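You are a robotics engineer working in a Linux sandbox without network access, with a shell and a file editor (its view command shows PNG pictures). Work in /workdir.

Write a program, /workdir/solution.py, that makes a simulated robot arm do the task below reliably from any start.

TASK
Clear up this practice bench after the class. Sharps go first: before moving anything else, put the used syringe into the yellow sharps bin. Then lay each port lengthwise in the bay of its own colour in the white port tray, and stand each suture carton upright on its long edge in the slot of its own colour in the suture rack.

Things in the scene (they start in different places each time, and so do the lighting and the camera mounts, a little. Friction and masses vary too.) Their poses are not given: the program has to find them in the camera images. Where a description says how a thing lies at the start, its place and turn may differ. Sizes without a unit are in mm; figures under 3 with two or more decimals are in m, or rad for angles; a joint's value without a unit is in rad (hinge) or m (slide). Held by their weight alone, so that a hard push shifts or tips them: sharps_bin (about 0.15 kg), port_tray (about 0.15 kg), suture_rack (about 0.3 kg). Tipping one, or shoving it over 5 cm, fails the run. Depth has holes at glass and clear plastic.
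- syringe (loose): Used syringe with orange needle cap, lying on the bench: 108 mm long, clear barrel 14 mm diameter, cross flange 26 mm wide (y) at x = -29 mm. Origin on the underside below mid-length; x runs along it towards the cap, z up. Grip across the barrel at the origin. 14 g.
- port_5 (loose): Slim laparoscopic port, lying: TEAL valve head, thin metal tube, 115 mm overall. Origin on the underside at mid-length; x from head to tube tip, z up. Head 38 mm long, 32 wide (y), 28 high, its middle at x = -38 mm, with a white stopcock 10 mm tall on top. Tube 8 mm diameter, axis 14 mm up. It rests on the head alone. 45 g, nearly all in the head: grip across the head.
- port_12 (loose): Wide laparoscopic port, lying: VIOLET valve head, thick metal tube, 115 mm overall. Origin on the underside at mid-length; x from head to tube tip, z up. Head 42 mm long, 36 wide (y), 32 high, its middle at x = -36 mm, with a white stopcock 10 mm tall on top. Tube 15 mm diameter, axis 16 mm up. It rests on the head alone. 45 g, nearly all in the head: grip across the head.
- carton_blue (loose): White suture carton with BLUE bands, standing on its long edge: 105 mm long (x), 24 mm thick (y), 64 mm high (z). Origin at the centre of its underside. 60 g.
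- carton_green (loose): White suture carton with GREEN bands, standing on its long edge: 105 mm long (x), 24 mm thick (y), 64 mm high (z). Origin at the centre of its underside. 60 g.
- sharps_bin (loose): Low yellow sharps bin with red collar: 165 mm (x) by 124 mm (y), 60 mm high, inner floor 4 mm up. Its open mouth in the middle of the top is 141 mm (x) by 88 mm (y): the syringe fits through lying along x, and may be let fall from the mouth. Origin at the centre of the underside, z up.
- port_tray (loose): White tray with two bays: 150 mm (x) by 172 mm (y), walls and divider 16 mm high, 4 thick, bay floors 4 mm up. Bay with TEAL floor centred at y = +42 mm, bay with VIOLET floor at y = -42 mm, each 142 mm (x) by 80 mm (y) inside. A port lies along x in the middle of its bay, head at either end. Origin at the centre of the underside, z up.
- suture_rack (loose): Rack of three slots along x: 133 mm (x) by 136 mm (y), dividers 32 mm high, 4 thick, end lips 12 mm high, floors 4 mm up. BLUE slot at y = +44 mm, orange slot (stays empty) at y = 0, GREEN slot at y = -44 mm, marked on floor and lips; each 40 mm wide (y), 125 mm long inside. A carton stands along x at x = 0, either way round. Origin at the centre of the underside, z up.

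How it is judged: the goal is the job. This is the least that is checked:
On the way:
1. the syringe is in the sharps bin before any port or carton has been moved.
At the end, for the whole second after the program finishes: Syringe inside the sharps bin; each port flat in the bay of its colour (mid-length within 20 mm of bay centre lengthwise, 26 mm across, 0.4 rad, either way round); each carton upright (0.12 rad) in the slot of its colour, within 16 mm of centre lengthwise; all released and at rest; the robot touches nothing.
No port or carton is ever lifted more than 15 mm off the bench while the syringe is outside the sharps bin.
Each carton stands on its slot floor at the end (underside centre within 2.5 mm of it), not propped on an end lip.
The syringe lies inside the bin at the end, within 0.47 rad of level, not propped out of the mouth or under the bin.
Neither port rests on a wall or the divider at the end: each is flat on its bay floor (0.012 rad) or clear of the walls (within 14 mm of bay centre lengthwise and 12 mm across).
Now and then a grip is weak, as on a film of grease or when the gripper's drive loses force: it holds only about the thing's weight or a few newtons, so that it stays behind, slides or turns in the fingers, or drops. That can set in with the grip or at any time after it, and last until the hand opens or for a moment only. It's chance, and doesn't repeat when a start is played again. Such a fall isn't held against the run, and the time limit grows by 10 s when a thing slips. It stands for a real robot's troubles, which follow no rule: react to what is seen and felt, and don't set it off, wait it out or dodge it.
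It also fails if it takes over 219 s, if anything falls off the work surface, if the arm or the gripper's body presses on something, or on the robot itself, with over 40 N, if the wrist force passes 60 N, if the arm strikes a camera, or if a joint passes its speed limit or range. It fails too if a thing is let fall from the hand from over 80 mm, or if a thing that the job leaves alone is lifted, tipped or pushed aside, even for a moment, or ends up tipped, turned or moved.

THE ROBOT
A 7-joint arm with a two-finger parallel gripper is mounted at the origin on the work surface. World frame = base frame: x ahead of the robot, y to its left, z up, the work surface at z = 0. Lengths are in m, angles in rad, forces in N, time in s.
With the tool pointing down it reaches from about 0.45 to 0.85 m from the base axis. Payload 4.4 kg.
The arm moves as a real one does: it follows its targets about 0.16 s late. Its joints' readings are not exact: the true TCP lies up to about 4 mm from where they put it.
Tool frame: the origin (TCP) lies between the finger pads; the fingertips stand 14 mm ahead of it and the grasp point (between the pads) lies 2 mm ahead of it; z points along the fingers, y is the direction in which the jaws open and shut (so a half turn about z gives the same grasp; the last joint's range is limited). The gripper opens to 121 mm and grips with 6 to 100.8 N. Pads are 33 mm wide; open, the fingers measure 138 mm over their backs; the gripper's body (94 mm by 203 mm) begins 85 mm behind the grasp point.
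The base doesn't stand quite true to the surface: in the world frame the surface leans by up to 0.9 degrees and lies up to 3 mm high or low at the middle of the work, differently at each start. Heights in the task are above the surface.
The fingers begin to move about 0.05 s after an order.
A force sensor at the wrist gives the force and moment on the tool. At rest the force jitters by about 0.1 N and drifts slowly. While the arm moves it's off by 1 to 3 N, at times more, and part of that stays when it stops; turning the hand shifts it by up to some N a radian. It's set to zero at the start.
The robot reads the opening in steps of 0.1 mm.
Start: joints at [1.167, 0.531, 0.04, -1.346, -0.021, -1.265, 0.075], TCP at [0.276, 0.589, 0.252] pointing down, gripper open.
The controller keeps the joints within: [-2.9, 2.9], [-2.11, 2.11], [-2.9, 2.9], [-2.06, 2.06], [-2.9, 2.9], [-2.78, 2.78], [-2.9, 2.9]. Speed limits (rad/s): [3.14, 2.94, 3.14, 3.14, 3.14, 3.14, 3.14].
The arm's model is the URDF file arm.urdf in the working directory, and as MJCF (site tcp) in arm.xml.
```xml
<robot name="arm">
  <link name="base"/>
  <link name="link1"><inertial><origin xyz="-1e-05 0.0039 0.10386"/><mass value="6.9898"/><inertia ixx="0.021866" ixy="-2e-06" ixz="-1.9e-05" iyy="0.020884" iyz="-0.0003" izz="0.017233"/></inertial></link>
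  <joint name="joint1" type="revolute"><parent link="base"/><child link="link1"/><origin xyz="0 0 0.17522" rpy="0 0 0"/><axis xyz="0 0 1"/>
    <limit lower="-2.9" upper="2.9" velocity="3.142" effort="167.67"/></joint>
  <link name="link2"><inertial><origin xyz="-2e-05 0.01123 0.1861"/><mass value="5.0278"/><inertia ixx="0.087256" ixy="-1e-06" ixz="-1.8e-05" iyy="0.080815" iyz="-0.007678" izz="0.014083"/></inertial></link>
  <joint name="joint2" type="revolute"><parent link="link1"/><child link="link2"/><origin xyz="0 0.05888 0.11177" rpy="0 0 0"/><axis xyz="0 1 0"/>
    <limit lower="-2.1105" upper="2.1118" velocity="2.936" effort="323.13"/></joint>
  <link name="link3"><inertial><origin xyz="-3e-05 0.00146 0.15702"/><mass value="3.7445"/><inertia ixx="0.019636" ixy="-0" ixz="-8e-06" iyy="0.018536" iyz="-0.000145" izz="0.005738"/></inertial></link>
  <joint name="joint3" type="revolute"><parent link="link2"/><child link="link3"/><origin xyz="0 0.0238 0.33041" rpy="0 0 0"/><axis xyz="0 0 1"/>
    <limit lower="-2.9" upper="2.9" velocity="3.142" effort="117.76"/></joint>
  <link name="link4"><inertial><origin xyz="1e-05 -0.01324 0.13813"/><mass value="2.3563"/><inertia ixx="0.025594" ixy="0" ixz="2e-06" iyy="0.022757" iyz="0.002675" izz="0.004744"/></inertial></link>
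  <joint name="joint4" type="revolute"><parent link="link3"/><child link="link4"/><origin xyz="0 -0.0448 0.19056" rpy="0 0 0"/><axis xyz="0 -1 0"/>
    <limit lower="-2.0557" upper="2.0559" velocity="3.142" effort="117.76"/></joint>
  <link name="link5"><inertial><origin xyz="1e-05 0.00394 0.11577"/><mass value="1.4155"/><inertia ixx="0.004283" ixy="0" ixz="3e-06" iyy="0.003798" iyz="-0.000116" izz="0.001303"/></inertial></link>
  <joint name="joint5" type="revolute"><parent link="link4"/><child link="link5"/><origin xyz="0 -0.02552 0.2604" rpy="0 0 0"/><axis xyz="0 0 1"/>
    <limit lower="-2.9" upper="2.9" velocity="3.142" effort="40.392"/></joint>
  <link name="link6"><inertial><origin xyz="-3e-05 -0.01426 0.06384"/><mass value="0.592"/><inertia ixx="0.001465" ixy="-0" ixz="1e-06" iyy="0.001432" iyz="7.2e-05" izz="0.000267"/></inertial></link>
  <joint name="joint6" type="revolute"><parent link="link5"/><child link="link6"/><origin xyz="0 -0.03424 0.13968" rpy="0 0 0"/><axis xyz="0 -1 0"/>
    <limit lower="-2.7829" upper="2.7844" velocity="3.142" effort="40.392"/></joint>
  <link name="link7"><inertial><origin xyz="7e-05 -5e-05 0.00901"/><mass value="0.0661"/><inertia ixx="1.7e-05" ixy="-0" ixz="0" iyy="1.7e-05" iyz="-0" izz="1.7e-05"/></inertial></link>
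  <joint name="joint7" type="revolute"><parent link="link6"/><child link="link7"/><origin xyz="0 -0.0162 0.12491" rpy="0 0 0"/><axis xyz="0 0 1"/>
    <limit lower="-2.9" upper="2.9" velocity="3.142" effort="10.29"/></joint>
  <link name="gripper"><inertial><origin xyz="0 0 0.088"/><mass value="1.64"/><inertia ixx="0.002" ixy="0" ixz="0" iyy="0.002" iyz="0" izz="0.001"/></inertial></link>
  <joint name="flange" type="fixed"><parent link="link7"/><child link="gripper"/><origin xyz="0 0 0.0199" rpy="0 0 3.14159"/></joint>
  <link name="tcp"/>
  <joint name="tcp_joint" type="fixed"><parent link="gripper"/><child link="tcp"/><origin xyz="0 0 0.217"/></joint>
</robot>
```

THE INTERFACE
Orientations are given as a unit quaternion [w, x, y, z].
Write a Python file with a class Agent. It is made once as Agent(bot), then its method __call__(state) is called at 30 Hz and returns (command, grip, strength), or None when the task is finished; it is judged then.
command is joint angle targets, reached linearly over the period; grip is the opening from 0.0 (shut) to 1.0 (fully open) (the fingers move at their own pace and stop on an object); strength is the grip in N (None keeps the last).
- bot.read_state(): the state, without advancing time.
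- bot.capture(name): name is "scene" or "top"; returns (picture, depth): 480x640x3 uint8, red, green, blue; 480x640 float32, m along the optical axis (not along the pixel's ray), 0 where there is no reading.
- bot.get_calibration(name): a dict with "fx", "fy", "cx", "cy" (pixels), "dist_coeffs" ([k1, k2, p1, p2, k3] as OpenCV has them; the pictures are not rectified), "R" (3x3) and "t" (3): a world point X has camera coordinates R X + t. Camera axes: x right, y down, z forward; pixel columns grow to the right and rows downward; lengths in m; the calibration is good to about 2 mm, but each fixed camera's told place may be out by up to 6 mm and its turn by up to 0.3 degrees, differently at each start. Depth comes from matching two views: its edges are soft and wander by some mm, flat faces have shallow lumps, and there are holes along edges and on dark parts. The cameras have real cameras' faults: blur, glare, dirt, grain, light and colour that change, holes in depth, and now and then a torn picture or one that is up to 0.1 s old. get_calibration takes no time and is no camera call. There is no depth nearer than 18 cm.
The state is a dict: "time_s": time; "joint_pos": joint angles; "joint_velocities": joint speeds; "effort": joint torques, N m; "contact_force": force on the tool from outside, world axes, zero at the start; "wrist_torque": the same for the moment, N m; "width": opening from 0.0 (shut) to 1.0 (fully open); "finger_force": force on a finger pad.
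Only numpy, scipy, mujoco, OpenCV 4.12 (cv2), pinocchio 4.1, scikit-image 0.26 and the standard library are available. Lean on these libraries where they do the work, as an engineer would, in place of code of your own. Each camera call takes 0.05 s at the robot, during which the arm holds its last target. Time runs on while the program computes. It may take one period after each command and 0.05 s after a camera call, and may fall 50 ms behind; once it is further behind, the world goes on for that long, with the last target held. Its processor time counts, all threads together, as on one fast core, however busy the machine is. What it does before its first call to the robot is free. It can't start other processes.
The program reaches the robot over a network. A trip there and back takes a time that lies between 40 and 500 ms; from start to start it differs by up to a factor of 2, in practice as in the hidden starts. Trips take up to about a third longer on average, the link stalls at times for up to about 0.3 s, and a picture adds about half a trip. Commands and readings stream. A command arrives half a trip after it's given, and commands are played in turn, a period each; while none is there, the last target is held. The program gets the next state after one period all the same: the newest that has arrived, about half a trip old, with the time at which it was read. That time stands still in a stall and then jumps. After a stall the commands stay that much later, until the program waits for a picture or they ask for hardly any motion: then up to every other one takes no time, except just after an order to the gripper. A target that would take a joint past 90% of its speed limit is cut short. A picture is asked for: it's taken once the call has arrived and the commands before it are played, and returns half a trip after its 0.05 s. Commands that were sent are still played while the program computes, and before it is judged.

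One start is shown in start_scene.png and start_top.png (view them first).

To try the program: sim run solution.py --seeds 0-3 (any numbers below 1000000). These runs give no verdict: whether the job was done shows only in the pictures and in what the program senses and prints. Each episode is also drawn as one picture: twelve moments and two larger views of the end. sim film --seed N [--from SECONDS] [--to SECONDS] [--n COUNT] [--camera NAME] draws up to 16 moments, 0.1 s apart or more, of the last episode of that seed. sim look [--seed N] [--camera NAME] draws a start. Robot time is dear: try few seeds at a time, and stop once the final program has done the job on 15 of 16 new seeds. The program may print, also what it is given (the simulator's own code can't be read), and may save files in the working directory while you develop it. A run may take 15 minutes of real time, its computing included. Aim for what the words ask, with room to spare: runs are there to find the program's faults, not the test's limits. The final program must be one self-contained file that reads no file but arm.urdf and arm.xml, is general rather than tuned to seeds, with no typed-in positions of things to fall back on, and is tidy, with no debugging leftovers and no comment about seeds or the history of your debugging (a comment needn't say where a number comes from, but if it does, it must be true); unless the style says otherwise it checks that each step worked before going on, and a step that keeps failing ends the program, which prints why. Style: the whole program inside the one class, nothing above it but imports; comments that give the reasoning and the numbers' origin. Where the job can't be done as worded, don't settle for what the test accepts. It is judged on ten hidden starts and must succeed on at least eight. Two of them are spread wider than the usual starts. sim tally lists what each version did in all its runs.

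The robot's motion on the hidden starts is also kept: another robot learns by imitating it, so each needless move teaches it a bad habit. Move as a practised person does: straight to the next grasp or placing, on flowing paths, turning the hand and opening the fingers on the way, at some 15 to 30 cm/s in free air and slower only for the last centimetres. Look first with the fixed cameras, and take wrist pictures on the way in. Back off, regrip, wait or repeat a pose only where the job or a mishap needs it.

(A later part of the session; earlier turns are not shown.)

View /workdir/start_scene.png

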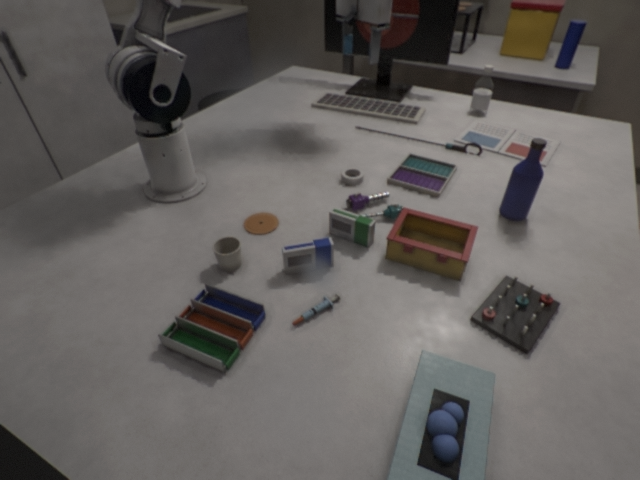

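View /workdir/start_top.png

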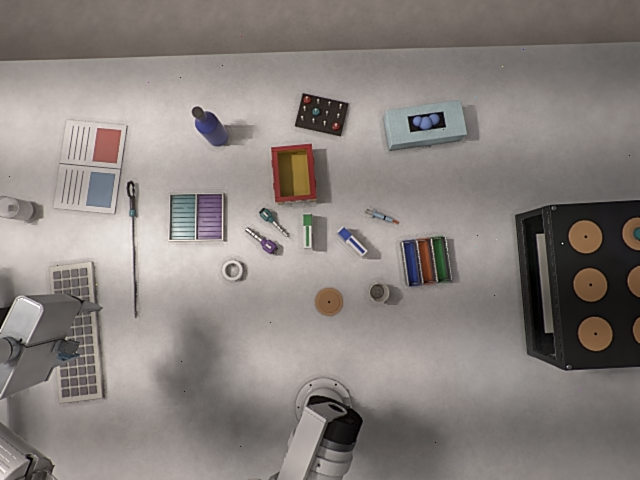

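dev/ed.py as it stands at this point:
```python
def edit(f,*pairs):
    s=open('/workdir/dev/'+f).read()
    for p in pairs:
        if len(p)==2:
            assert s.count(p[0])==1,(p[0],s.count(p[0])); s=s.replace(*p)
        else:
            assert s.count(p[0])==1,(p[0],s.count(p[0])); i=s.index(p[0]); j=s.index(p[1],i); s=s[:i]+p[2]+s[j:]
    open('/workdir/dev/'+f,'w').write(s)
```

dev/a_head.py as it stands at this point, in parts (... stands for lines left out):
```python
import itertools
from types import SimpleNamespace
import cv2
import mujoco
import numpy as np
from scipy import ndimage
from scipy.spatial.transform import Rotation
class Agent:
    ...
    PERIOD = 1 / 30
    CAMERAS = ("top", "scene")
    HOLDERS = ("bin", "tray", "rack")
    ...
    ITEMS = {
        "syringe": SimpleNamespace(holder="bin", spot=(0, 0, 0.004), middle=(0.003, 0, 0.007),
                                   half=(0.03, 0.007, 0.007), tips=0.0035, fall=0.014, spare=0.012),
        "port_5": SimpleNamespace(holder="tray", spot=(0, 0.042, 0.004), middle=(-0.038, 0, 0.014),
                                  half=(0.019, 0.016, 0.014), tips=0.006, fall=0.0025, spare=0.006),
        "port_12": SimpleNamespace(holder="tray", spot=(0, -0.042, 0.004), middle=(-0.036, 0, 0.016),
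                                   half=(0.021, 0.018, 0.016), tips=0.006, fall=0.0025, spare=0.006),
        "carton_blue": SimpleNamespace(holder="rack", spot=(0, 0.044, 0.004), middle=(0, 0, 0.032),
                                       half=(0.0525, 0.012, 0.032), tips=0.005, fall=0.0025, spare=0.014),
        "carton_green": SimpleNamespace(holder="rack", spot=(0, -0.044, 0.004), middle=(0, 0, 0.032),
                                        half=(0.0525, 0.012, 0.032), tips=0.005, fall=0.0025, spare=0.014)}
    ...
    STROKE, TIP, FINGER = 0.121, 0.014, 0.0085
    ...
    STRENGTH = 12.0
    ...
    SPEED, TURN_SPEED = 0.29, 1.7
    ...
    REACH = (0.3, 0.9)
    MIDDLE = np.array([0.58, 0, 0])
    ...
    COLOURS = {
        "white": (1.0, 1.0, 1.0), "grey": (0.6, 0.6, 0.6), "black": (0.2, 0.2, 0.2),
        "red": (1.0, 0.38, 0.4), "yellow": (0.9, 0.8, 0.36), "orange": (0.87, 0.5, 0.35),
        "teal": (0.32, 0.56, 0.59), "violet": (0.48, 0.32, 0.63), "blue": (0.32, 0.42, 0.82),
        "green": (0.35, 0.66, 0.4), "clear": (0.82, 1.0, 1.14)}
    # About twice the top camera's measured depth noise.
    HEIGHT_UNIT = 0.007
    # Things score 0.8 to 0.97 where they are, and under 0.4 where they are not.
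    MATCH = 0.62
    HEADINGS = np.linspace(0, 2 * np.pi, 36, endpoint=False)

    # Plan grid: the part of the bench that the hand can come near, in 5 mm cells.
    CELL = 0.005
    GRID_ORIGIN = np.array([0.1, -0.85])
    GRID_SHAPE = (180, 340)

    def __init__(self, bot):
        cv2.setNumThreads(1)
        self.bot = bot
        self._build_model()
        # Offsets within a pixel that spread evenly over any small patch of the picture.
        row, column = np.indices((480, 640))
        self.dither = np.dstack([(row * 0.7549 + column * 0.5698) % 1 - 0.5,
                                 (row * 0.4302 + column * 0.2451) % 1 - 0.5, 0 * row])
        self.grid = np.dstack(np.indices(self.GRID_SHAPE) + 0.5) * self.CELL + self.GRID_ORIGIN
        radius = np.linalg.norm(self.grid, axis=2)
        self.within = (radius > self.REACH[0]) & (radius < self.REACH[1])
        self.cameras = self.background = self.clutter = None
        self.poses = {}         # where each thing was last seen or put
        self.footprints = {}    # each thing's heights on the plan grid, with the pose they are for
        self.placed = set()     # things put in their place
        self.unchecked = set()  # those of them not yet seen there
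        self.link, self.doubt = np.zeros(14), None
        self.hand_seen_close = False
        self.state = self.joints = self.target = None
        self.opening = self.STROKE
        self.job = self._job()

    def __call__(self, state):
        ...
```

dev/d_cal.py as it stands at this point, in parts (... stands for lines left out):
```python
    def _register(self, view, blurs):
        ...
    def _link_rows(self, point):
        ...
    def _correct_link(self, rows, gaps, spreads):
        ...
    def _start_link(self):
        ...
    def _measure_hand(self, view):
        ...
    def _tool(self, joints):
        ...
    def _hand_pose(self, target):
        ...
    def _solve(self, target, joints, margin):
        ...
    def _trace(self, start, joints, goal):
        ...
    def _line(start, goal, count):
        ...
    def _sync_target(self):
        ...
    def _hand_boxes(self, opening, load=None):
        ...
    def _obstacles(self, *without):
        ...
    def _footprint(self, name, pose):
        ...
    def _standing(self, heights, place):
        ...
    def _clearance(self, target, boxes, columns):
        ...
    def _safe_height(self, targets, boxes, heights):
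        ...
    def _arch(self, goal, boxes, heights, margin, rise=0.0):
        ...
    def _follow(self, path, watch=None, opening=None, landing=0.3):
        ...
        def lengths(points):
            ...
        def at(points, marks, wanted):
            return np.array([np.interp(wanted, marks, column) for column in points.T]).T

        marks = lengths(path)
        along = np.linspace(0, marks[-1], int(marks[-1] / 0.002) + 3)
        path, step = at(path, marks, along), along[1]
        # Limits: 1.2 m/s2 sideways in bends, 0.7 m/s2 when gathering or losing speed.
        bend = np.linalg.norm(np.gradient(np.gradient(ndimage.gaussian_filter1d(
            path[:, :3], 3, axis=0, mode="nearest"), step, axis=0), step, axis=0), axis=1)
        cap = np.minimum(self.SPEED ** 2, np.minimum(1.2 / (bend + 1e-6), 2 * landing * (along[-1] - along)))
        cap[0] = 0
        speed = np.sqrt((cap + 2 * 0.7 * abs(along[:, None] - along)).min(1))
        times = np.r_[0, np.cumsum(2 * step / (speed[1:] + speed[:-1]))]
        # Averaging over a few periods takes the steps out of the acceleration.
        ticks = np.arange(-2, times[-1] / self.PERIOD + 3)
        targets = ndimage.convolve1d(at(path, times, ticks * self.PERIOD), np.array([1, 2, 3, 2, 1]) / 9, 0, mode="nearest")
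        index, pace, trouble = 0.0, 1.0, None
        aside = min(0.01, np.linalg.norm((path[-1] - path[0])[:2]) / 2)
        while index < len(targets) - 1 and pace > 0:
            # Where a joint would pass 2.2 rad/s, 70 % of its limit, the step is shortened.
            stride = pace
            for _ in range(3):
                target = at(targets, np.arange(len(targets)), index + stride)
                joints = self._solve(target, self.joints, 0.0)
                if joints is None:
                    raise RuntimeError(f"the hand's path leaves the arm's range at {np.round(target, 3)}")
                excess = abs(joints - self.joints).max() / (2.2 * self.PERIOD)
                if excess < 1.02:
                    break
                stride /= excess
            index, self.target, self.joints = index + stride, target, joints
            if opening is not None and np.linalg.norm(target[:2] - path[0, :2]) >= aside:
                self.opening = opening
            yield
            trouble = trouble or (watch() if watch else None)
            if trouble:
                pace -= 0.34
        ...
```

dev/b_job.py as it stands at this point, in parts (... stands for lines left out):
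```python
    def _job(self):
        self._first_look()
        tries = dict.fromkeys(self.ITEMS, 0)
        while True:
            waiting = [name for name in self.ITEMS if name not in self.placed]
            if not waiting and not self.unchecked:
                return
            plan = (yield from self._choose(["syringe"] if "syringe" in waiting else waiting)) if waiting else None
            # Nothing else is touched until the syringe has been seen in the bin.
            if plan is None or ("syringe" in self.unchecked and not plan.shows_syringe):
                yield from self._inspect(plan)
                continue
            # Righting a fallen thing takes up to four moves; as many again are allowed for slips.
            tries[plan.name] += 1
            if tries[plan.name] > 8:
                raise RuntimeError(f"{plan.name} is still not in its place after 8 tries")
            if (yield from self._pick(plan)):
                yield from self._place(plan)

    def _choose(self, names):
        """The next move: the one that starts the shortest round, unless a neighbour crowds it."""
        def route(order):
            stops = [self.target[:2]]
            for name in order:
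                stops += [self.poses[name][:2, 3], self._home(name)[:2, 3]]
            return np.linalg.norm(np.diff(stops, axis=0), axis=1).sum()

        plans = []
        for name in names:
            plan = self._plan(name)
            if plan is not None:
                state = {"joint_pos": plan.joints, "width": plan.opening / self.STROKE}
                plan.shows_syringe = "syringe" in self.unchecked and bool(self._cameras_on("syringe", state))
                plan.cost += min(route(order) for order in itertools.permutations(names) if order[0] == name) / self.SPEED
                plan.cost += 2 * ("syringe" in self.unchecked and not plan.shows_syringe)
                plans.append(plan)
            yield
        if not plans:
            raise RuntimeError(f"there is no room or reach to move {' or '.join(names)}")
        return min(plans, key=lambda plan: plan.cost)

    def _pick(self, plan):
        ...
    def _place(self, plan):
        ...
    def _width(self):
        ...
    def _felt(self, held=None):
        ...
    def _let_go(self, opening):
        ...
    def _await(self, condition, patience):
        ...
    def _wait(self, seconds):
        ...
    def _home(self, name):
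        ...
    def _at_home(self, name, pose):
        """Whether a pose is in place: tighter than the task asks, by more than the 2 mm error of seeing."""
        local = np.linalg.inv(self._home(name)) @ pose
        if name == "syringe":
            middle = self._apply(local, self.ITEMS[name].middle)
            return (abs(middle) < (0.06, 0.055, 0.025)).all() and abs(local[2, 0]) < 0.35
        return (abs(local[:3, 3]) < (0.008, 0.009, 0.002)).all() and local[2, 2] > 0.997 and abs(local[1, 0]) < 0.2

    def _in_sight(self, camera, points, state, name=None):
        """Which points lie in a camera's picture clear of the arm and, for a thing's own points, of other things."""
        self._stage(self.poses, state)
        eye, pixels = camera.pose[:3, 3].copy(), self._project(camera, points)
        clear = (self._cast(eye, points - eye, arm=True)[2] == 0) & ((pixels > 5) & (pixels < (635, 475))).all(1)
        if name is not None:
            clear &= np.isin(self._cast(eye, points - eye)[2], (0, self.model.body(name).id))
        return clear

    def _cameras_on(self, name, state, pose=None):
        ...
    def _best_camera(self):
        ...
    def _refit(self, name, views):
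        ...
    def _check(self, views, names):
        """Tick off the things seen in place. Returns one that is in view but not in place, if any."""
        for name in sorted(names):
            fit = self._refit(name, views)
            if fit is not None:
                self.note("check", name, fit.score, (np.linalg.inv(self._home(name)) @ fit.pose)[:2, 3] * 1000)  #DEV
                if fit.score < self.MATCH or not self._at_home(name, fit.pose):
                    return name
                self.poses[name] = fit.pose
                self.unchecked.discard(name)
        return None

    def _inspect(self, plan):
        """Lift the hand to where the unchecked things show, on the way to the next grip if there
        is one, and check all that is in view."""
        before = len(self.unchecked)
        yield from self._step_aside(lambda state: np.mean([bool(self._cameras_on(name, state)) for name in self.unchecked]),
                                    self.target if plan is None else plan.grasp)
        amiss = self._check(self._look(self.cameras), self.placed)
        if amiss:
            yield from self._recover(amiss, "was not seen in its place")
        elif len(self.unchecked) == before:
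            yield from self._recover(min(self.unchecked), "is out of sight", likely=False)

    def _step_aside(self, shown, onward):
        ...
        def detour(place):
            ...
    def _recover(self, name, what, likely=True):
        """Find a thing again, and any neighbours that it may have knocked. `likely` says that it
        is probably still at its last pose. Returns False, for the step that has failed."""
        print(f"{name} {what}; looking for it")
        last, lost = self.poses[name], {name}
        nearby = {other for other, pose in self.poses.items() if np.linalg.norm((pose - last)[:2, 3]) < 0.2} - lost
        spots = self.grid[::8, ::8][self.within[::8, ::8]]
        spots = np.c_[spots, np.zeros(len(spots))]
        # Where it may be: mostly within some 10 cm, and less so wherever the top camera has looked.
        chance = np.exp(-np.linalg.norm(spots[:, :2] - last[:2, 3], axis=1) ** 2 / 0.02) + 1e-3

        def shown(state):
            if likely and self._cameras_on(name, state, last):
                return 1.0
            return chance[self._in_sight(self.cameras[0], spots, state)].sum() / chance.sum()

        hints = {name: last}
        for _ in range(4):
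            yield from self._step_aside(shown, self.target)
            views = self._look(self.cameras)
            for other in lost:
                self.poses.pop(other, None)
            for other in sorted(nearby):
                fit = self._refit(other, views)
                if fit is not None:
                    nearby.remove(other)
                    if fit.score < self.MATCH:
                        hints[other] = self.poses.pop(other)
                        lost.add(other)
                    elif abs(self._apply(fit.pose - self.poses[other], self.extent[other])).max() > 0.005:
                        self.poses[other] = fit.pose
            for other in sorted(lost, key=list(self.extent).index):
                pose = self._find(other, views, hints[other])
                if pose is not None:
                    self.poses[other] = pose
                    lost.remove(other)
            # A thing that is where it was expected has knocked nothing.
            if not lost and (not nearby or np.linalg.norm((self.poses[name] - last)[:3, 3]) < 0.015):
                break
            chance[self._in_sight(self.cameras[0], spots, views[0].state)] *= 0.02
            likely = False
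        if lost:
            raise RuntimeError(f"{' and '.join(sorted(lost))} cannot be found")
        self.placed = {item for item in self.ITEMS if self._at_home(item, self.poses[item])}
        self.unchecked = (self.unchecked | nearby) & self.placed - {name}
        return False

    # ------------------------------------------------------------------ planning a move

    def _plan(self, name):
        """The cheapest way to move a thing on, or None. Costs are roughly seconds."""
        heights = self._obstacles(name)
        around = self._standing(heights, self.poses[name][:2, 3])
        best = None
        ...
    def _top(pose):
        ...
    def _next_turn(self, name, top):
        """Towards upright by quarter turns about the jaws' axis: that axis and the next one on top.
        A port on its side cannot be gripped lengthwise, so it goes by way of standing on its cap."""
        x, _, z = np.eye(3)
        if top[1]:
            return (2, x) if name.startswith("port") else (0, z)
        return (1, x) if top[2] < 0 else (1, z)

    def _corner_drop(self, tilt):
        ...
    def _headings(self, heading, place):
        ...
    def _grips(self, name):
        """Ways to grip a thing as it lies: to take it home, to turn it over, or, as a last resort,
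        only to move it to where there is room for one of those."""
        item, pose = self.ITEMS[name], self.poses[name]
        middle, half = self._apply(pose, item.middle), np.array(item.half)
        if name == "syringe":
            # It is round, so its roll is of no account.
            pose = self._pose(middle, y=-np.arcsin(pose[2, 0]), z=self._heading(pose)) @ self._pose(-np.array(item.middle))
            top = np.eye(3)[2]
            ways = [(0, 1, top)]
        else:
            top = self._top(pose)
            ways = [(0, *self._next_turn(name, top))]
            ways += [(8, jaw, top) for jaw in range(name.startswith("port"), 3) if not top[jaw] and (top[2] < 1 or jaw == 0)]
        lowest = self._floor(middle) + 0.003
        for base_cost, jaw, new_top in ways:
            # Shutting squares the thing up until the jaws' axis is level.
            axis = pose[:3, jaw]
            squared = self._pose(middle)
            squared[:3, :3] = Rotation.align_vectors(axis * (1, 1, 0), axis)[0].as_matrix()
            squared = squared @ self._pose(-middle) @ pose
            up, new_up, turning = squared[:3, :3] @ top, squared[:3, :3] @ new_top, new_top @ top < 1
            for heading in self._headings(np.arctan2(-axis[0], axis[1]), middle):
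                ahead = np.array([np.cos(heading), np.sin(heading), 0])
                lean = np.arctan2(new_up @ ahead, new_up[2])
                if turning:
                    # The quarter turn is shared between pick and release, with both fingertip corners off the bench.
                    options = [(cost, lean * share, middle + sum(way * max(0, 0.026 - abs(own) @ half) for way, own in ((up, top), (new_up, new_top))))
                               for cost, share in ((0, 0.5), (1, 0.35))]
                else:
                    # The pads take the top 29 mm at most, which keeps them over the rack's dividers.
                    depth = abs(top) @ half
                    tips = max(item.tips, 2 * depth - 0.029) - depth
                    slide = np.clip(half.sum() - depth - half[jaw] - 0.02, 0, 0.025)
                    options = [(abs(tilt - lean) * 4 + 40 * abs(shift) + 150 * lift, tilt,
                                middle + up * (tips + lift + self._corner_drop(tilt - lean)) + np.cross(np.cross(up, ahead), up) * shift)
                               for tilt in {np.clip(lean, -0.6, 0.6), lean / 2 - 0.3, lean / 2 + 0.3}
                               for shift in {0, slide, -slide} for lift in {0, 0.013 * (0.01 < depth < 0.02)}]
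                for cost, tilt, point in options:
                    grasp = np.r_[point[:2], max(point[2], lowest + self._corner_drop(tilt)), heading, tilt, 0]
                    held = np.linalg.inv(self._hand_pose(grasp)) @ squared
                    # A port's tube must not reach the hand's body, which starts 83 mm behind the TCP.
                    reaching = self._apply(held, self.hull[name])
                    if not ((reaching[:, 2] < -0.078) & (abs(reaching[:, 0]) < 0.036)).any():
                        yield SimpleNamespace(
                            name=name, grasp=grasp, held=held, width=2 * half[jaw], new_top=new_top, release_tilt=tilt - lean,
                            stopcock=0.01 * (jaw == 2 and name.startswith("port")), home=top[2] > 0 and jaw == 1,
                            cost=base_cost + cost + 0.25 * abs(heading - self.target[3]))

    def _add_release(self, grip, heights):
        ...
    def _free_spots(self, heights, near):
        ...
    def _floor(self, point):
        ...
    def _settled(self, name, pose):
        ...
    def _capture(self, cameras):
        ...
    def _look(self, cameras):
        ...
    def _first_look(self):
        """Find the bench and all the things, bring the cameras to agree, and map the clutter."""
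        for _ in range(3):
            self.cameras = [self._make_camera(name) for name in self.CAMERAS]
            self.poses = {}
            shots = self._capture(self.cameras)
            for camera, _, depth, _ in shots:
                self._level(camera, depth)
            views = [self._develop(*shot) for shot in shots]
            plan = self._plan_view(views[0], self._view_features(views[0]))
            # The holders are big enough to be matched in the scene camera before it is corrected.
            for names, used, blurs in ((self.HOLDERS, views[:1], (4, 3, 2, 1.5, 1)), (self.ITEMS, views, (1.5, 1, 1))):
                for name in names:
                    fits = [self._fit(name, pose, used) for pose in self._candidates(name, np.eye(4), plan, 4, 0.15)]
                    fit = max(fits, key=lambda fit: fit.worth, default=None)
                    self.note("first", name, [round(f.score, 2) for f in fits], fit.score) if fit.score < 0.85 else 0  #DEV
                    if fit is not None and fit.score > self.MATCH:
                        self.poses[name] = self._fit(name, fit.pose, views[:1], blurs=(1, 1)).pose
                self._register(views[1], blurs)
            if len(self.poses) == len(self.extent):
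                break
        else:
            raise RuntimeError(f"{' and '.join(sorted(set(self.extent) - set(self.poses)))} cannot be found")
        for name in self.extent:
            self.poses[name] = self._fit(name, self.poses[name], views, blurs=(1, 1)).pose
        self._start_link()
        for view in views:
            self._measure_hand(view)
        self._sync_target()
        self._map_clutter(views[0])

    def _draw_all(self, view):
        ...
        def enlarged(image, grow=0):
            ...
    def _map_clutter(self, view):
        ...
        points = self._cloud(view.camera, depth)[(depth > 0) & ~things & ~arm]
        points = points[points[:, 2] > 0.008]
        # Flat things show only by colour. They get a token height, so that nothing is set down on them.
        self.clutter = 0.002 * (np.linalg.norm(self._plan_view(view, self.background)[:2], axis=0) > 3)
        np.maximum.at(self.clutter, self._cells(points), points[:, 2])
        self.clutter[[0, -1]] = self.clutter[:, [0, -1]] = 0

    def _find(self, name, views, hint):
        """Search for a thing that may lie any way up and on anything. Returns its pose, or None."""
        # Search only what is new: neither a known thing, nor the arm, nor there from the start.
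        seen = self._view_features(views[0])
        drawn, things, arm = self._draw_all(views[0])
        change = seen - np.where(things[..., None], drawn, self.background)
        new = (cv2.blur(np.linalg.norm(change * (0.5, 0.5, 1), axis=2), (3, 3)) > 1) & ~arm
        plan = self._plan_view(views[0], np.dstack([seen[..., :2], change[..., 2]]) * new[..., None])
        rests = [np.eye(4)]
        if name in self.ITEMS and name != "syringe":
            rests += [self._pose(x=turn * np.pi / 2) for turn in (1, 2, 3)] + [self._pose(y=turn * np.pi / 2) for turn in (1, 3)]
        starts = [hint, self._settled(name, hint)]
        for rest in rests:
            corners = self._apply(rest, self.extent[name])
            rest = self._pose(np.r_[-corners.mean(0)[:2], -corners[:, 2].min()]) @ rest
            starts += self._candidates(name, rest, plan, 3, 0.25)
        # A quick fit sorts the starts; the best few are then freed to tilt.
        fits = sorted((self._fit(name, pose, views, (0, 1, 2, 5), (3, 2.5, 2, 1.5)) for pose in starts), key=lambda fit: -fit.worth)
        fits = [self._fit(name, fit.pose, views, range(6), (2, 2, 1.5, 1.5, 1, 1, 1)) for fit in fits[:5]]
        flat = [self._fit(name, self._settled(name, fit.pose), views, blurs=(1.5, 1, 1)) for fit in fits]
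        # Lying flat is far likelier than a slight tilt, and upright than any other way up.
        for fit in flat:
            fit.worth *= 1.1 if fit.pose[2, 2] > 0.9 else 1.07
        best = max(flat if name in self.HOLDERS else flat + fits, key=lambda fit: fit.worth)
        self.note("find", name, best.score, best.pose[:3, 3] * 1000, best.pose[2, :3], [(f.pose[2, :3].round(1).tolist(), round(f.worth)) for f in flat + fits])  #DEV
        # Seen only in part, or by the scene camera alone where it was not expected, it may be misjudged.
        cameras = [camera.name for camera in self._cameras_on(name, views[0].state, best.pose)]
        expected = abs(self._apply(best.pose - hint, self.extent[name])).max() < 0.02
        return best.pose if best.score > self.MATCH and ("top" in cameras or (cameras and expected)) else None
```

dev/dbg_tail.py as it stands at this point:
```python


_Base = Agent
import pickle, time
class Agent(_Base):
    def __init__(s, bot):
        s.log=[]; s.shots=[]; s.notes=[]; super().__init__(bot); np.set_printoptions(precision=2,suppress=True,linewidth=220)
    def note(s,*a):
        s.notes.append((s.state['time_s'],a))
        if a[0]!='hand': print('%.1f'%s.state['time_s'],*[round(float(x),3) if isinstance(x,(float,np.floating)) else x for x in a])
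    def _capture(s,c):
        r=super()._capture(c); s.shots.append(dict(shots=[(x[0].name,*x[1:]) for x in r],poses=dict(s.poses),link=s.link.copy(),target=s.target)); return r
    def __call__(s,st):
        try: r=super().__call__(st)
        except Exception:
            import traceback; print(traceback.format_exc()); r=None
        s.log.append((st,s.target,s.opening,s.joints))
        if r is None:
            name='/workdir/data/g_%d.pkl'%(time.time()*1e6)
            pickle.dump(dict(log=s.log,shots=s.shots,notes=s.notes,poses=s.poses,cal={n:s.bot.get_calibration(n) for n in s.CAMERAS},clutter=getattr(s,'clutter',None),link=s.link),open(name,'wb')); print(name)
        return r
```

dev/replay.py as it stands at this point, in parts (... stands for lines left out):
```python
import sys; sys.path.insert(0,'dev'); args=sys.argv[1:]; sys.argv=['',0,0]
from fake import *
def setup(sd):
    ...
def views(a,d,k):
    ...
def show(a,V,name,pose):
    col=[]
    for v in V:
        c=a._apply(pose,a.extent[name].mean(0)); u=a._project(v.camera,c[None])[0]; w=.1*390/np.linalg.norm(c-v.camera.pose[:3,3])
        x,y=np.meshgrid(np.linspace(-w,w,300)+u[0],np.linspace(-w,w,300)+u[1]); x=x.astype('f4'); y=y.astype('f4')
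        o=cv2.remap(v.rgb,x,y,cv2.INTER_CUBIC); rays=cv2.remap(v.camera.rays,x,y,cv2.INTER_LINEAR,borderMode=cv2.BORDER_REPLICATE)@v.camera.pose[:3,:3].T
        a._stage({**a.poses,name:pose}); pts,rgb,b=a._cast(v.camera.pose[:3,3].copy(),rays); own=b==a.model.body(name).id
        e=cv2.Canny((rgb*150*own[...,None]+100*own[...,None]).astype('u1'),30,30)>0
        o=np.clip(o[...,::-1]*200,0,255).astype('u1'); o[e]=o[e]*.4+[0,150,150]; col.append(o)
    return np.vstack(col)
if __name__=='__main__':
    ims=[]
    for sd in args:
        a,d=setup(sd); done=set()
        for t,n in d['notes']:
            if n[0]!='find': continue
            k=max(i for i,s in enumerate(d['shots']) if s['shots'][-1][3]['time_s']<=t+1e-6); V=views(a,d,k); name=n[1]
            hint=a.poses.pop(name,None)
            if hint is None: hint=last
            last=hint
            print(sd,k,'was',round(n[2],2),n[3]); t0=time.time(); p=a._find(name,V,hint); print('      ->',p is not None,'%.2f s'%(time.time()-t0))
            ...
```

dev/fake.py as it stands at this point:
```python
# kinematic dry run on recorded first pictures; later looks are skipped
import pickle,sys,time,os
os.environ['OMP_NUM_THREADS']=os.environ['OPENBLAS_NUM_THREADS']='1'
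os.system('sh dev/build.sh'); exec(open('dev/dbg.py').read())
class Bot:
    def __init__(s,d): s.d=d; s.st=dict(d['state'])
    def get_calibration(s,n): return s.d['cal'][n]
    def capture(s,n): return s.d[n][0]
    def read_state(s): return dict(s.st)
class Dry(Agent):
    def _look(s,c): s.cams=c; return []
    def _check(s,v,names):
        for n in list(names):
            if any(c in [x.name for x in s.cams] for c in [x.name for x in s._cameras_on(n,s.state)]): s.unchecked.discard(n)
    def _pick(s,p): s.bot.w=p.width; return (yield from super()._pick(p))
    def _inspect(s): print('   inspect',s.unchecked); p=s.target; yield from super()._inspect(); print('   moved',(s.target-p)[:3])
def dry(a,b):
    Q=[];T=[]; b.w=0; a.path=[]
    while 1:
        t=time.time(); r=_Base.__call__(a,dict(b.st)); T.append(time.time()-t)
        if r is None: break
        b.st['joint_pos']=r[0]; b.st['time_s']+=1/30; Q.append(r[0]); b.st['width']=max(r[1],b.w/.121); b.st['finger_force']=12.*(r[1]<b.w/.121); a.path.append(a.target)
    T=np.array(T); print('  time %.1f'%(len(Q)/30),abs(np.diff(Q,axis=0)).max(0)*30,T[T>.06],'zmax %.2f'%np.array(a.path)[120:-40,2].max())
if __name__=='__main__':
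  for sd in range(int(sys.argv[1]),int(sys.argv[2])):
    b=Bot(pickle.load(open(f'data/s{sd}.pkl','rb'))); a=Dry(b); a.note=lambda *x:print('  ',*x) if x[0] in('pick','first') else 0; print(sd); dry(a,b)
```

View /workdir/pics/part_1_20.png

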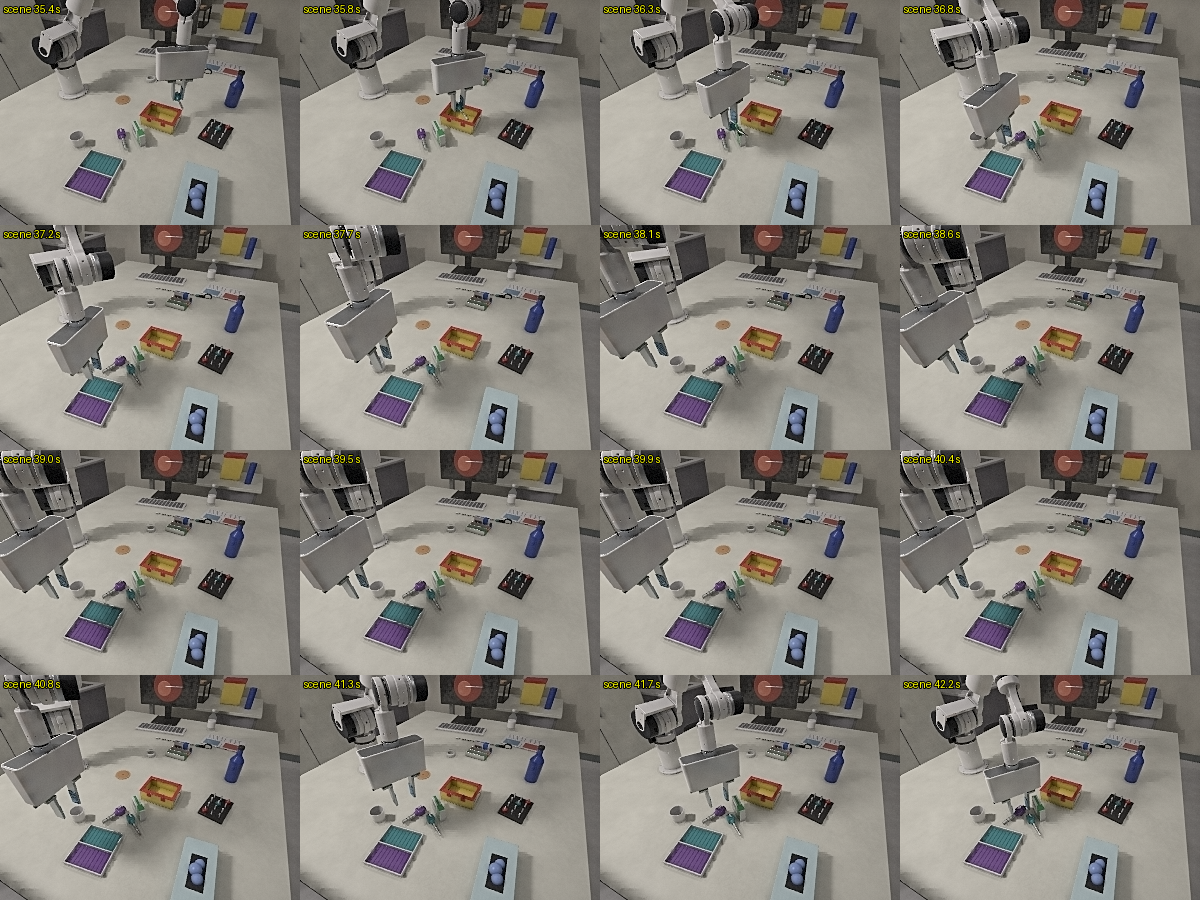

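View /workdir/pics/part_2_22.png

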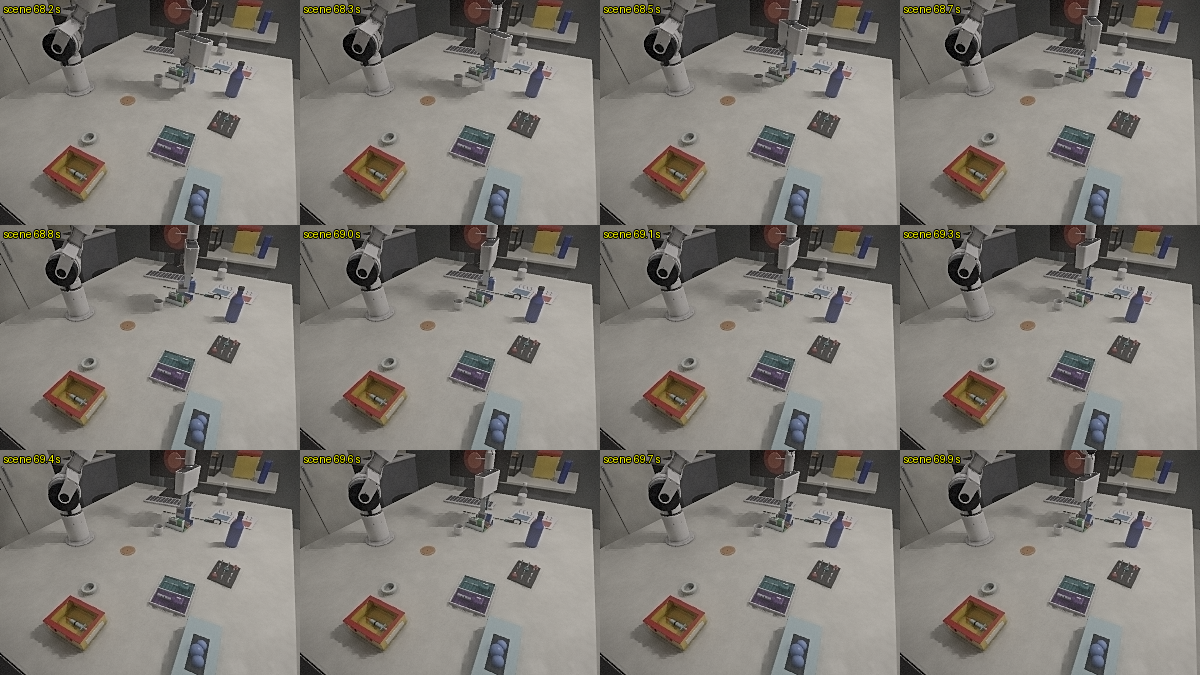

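```bash
cd /workdir; python - <<'E'
import sys; sys.path.insert(0,'dev'); from ed import edit
edit('a_head.py',
('''    # Things score 0.8 to 0.97 where they are, and under 0.4 where they are not.
    MATCH = 0.62
''','''    # Match scores. Things in plain view score 0.86 or more, and down to 0.7 when half hidden or
    # behind dirt on the lens; but so can a pose that is only partly right.
    GOOD_MATCH, FAIR_MATCH = 0.82, 0.62
'''),
('''        self.link, self.doubt =''','''        self.stale = set()      # things that a fall may have knocked, not seen since
        self.stray = None       # a thing that has fallen or was set down on the way
        self.link, self.doubt ='''))
edit('d_cal.py',("pace -= 0.34","pace -= 0.5"))
edit('b_job.py',
('''                yield from self._inspect(plan)
                continue
''','''                yield from self._inspect(plan)
                continue
            if plan.name in self.stale:
                yield from self._recover(plan.name, "may have been knocked")
                continue
'''),
('''unless a neighbour crowds it."""''','''unless a neighbour crowds it.
        A stray thing goes first, since it may be lying on others."""'''),
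('''        for name in names:
            plan = self._plan(name)
''','''        for name in sorted(names, key=lambda name: name != self.stray):
            plan = self._plan(name)
'''),
('''                plans.append(plan)
''','''                plans.append(plan)
                if name == self.stray:
                    break
'''),
("fit.score < self.MATCH or not self._at_home","fit.score < self.GOOD_MATCH or not self._at_home"),
("fit.score > self.MATCH:\n                        self.poses","fit.score > self.FAIR_MATCH:\n                        self.poses"),
("best.score > self.MATCH + 0.1","best.score > self.FAIR_MATCH + 0.1"),
("        last, lost = self.poses[name], {name}\n","        spots = self.grid","""        last = self.poses[name]
        nearby = {other for other, pose in self.poses.items() if np.linalg.norm((pose - last)[:2, 3]) < 0.2} - {name}
"""),
("        hints = {name: last}\n","    # ------------------------------------------------------------------ planning",'''        found = None
        for attempt in range(4):
            yield from self._step_aside(shown, self.target)
            views = self._look(self.cameras)
            if found is None:
                found = self._find(name, views)
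                # Back where it was expected, it has knocked nothing.
                if found is not None and np.linalg.norm((found - last)[:3, 3]) < 0.012 and self._top(found) @ self._top(last) > 0:
                    nearby.clear()
            if found is not None:
                nearby = {other for other in sorted(nearby) if not self._confirm(other, views)}
                if not nearby or attempt:
                    break
            chance[self._in_sight(self.cameras[0], spots, views[0].state)] *= 0.02
            likely = False
        if found is None:
            # The one place that neither camera sees into is under the bin's collar.
            if name != "syringe" or np.linalg.norm((last - self.poses["bin"])[:2, 3]) > 0.1:
                raise RuntimeError(f"{name} cannot be found")
            print("The syringe left the hand over the bin and lies nowhere else, so it is under the collar")
            self.poses[name] = self._home(name)
            self.hidden.add(name)
        self.stale = (self.stale | nearby) - {name}
        self.placed = {item for item in self.ITEMS if self._at_home(item, self.poses[item])}
        self.unchecked = (self.unchecked | self.stale) & self.placed - self.hidden - {name}
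        self.stray = name
        return False

    def _confirm(self, name, views):
        """Bring the pose of a thing that may have been knocked up to date, if the views allow."""
        fit = self._refit(name, views)
        if fit is None:
            return False
        moved = abs(self._apply(fit.pose - self.poses[name], self.extent[name])).max() > 0.005
        return (fit.score > self.GOOD_MATCH and not moved) or self._find(name, views) is not None

'''),
('''                self.unchecked.discard(name)
''','''                self.unchecked.discard(name)
                self.stale.discard(name)
'''),
("self._check(self._look(self.cameras), self.placed)","self._check(self._look(self.cameras), self.placed - self.hidden)"),
('''    def _find(self, name, views, hint):
        """Search for a thing that may lie any way up and on anything. Returns its pose, or None."""
''','''    def _find(self, name, views):
        """Search for a thing that may lie any way up and on anything. Keeps and returns its pose,
        or returns None and leaves the last one."""
        hint = self.poses.pop(name)
'''),
("        return best.pose if sure and best.score > self.FAIR_MATCH + 0.1 * (not expected) else None","""        sure = sure and best.score > self.FAIR_MATCH + 0.1 * (not expected)
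        self.poses[name] = best.pose if sure else hint
        return best.pose if sure else None"""),
("        middle, half = self._apply(pose, item.middle), np.array(item.half)\n","            # Shutting squares",'''        if name == "syringe":
            # It is round, so its roll is of no account.
            pose = (self._pose(self._apply(pose, item.middle), y=-np.arcsin(pose[2, 0]), z=self._heading(pose))
                    @ self._pose(-np.array(item.middle)))
        top = np.eye(3)[2] if name == "syringe" else self._top(pose)
        ways = [(0, *self._next_turn(name, top))]
        ways += [(8, jaw, top) for jaw in range(3) if not top[jaw] and (top[2] < 1 or jaw == 0)]
        for base_cost, jaw, new_top in ways:
            middle, half = np.array(item.middle), np.array(item.half)
            if jaw == 0:
                # End to end, which still works on a thing that lies along a wall.
                middle[0], half[0] = 0, self.extent[name][:, 0].max()
            middle = self._apply(pose, middle)
            lowest = self._floor(middle) + 0.003
'''),
("np.clip(half.sum() - depth - half[jaw] - 0.02, 0, 0.025)","np.clip(half.sum() - depth - half[jaw] - 0.02, 0.011 * (jaw == 0), 0.025)"),
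("A port on its side cannot be gripped lengthwise, so it goes by way of standing on its cap.","A port on its side is too long to turn end to end, so it goes by way of standing on its cap."),
)
edit('a_head.py',("        self.stray = None ","        self.hidden = set()     # things in place where no camera can see them\n        self.stray = None "))
edit('dbg_tail.py',("link=s.link.copy(),target=s.target)); return r","link=s.link.copy(),target=s.target)); return r\n    def dump(s):\n        pickle.dump(dict(log=s.log,shots=s.shots,notes=s.notes,poses=s.poses,cal={n:s.bot.get_calibration(n) for n in s.CAMERAS},link=s.link),open(s.fn,'wb'))\n    def _recover(s,*a,**k):\n        r=yield from super()._recover(*a,**k); s.dump(); return r"),
("s.log=[]; ","s.log=[]; s.fn='/workdir/data/g_%d.pkl'%(time.time()*1e6); print(s.fn); "),
("            name='/workdir/data/g_","        return r","            s.dump()\n"))
edit('replay.py',("            hint=a.poses.pop(name,None)\n","            print(sd,k","            hint=a.poses.get(name)\n            if hint is None: hint=a.poses[name]=last\n            last=hint\n"),("a._find(name,V,hint)","a._find(name,V)"),("print('      ->',p is not None,'%.2f s'%(time.time()-t0))","print('      ->',p is not None,'%.2f s'%(time.time()-t0)); plan(a,d,k,name) if p is not None and name in a.ITEMS else 0"),
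("if __name__","def plan(a,d,k,name):\n    a.joints=d['shots'][k]['shots'][0][3]['joint_pos']; a.target=None; a._sync_target(); t=time.time(); p=a._plan(name)\n    print('      plan %.2f s'%(time.time()-t),None if p is None else (p.grasp,round(p.width,3),round(p.opening,3),p.release,p.new_top,round(p.cost,1)))\nif __name__"))
edit('fake.py',("def _check(s,v,names):","def dump(s): pass\n    def _check(s,v,names):"))
E
python dev/replay.py 21 23 | cut -c1-200
```

```text
/workdir/data/g_1799219270019099.pkl
21 2 was 0.89 [ 503.57 -136.12    0.2 ]
    find syringe 0.8894850009537798 [ 503.57 -136.12    0.2 ] [0. 0. 1.] +z:379 +z:115 +z:10 +z:10 +z:233 +z:103 +y:0 +z:0
      -> True 0.29 s
      plan 0.02 s (array([ 0.5 , -0.13,  0.02, -0.55,  0.  ,  0.  ]), np.float64(0.014), np.float64(0.044), array([ 0.45, -0.25,  0.04, -0.12,  0.  ,  0.  ]), array([0., 0., 1.]), np.float64(0.2))
21 4 was 0.99 [511.25 351.75  11.  ]
    find carton_green 0.9861991670702773 [511.25 351.75  11.  ] [-0.01 -0.83  0.56] -y:2032 +y:1996 +y:1991 -y:2035 +y:1994 -y:3476 +y:3459 +y:3449 -y:3451 +y:3445
      -> True 0.85 s
      plan 0.04 s (array([0.51, 0.37, 0.04, 1.61, 0.49, 0.  ]), np.float64(0.105), np.float64(0.121), array([ 0.64,  0.27,  0.03,  1.61, -0.49,  0.  ]), array([0., 0., 1.]), np.float64(1.1))
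21 5 was 0.97 [654.77 213.39  10.53]
    find port_5 0.9716699759000017 [654.79 213.44  10.4 ] [-0.18 -0.94  0.28] -y:991 -z:962 +y:972 +z:872 -z:921 -y:1027 -z:1023 +y:1004 +z:967 -z:902
      -> True 0.59 s
      plan 0.05 s (array([0.62, 0.22, 0.03, 0.27, 0.62, 0.  ]), np.float64(0.028), np.float64(0.078), array([ 0.52,  0.13,  0.03, -1.3 , -1.14,  0.  ]), array([1., 0., 0.]), np.float64(4.7))
21 6 was 0.81 [595.29 260.29  38.25]
    find port_12 0.7931127814985474 [561.42 269.04  63.74] [ 0.28 -0.42 -0.87] -z:844 -y:554 -z:831 +y:552 +z:488 -z:1292 -y:1363 -z:1366 +y:1271 +z:1343
      -> True 0.72 s
      plan 0.22 s None
21 6 was 0.95 [583.32 247.45  30.29]
    find carton_blue 0.9861267217499158 [584.16 246.7   30.41] [-0.06 -0.97  0.25] -y:1476 +y:1476 +y:1393 -y:1387 +y:1471 -y:4883 +y:4867 +y:3715 -y:3609 +y:4727
      -> True 0.83 s
      plan 0.04 s (array([ 0.56,  0.27,  0.05, -0.78, -0.66,  0.  ]), np.float64(0.105), np.float64(0.121), array([ 0.49,  0.17,  0.03, -0.78,  0.66,  0.  ]), array([0., 0., 1.]), np.float64(0.7))
21 7 was 0.94 [583.25 250.02  28.54]
    find carton_blue 0.9354193843269989 [583.25 250.02  28.54] [-0.1  -0.96  0.26] -y:745 +y:698 +y:599 -y:665 +y:796 -y:2768 +y:2750 +y:2157 -y:2218 +y:1593
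      -> False 0.75 s
21 8 was 0.94 [584.06 249.03  27.56]
    find carton_blue 0.9389235436006891 [584.06 249.03  27.56] [-0.11 -0.95  0.3 ] -y:756 +y:703 +y:582 -y:636 +y:762 -y:2874 +y:2859 +y:2182 -y:2231 +y:1572
      -> False 0.72 s
21 9 was 0.94 [583.05 248.94  29.07]
    find carton_blue 0.9439973905745114 [583.05 248.94  29.07] [-0.1  -0.96  0.24] -y:763 +y:709 +y:562 -y:615 +y:748 -y:2887 +y:2829 +y:2188 -y:2231 +y:1592
      -> False 0.70 s
/workdir/data/g_1799219277649193.pkl
23 2 was 0.94 [590.3   24.32   0.2 ]
    find syringe 0.9417953011731354 [590.3   24.32   0.2 ] [0. 0. 1.] +z:644 +z:208 +z:10 +z:10 +z:614 +z:179 +z:0 +y:0
      -> True 0.27 s
      plan 0.06 s (array([0.59, 0.02, 0.02, 1.56, 0.  , 0.  ]), np.float64(0.108), np.float64(0.121), array([ 0.59, -0.05,  0.02,  1.56,  0.  ,  0.  ]), array([0., 0., 1.]), np.float64(9.3))
```

```bash
cd /workdir; rm -f data/g_*; cat > dev/t9.py <<'E'
import sys; sys.path.insert(0,'dev'); sys.argv=['']
from replay import *
ims=[]
def crop(a,v,name,pose,w0=.07,N=480):
    c=a._apply(pose,a.extent[name].mean(0)); u=a._project(v.camera,c[None])[0]; w=w0*390/np.linalg.norm(c-v.camera.pose[:3,3])
    x,y=np.meshgrid(np.linspace(-w,w,N)+u[0],np.linspace(-w,w,N)+u[1]); x=x.astype('f4'); y=y.astype('f4')
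    return np.clip(cv2.remap(v.rgb,x,y,cv2.INTER_LANCZOS4)[...,::-1]**.8*220,0,255).astype('u1')
for sd in (8,14):
    a,d=setup(sd); V=views(a,d,len(d['shots'])-1)
    ims+=[crop(a,V[1],n,a.poses[n]) for n in('port_5','port_12')]
a,d=setup(21)
for k in(6,8):
    V=views(a,d,k); ims+=[crop(a,v,'port_5',a.poses['port_5']) for v in V]
cv2.imwrite('pics/v.png',np.vstack([np.hstack(ims[:4]),np.hstack(ims[4:])]))
E
python dev/t9.py
```

View /workdir/pics/v.png

```text
/workdir/data/g_1799219311523053.pkl
/workdir/data/g_1799219313052778.pkl
/workdir/data/g_1799219314420941.pkl
/workdir/dev/t9.py:7: RuntimeWarning: invalid value encountered in power
  return np.clip(cv2.remap(v.rgb,x,y,cv2.INTER_LANCZOS4)[...,::-1]**.8*220,0,255).astype('u1')
/workdir/dev/t9.py:7: RuntimeWarning: invalid value encountered in cast
  return np.clip(cv2.remap(v.rgb,x,y,cv2.INTER_LANCZOS4)[...,::-1]**.8*220,0,255).astype('u1')
```

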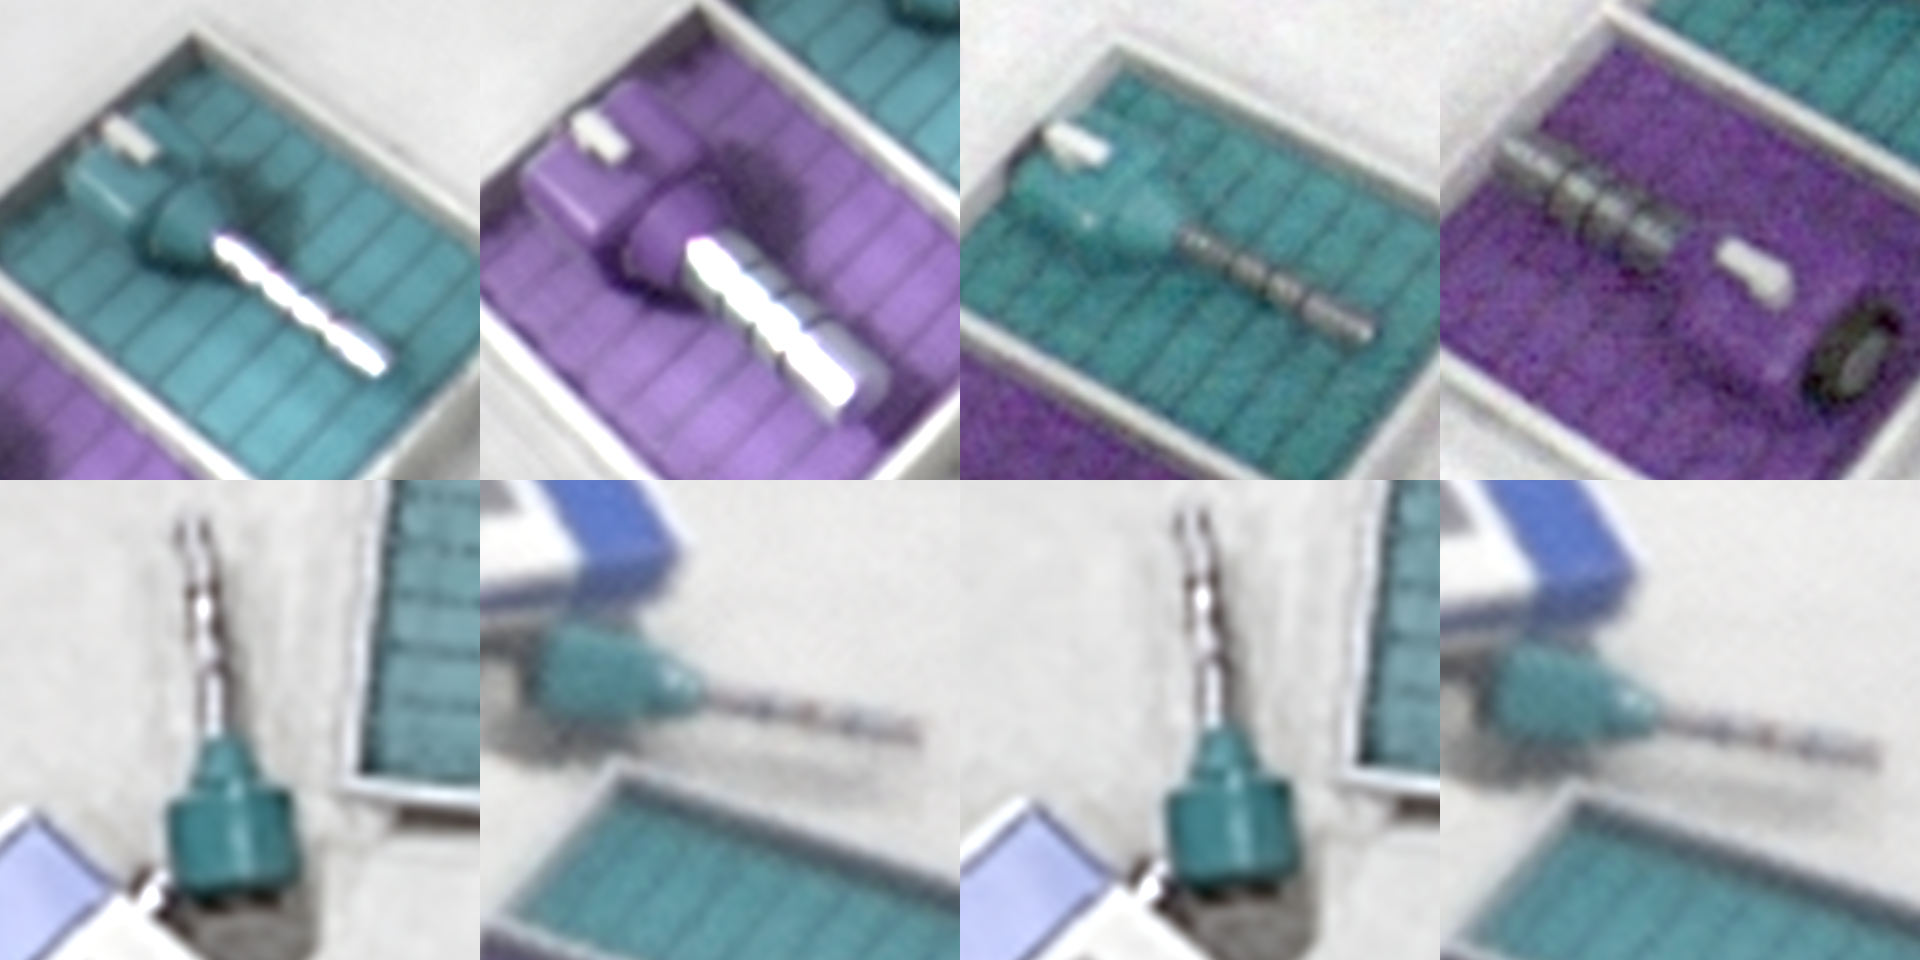

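```bash
cd /workdir; rm -f data/g_*; cat > dev/t10.py <<'E'
import sys; sys.path.insert(0,'dev'); sys.argv=['',0,0]
from fake import *
L=[]
for sd in (1,2,4,5,6,7,8,9,10,12,13,14):
    d=pickle.load(open(f'data/s{sd}.pkl','rb')); b=Bot(d); a=_Base(b); a.note=lambda *x:0; a.state=b.st; a.joints=b.st['joint_pos']; a._first_look()
    L.append((a,[a._develop(c,*d[c.name][1],b.st) for c in a.cameras]))
base=_Base._shapes()
def port(p,colour,length,width,height,tube):
    neck,axis,w=length-57.5,height/2,width/2; c=p['c']
    return [(colour,p['b'],neck+p['f'],-w,w,c,height-c),(colour,p['b'],neck+p['f'],-w+c,w-c,0,height),("black",-57.5,p['b'],axis+p['cr'],axis),
      (colour,neck-6,neck+p['n1'],axis+p['r1'],axis),(colour,neck,neck+p['n2'],tube/2+p['r2'],axis),("grey",neck,57.5,tube/2,axis),
      ("white",length/2-57.5+p['s0'],length/2-57.5+p['s1'],-p['sw'],p['sw'],height,height+p['sh'])]
def score(p,keep=False):
    _Base._shapes=staticmethod(lambda:{**base,'port_5':port(p,"teal",38,32,28,8),'port_12':port(p,"violet",42,36,32,15)}); t=[]
    for a,V in L:
        a._build_model(); a._correct_link(np.zeros(14),[0],[1])
        for n in('port_5','port_12'):
            f=a._fit(n,a.poses[n],V,blurs=(.7,.7)); t.append(1-f.score)
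            if keep: a.poses[n]=f.pose
    return np.mean(t)
p=dict(c=3.5,b=-52,f=-4,cr=-2,n1=2,r1=-2,n2=12,r2=4,s0=-8,s1=10,sw=3,sh=9); score(p,True); best=score(p,True); print(best)
for st in (2,1.5,1):
    for k in p:
        for d in(st,-st):
            q={**p,k:p[k]+d}
            if q['sh']>10 or q['c']<=0 or q['sw']<1 or q['b']<-56.5: continue
            v=score(q)
            if v<best: best,p=score(q,True),q; break
    print(best,p)
E
time python dev/t10.py
```

```text
Traceback (most recent call last):
  File "/workdir/dev/t10.py", line 5, in <module>
    d=pickle.load(open(f'data/s{sd}.pkl','rb')); b=Bot(d); a=_Base(b); a.note=lambda *x:0; a.state=b.st; a.joints=b.st['joint_pos']; a._first_look()
                                                             ^^^^^
NameError: name '_Base' is not defined

real	0m0.381s
user	0m0.309s
sys	0m0.041s
```

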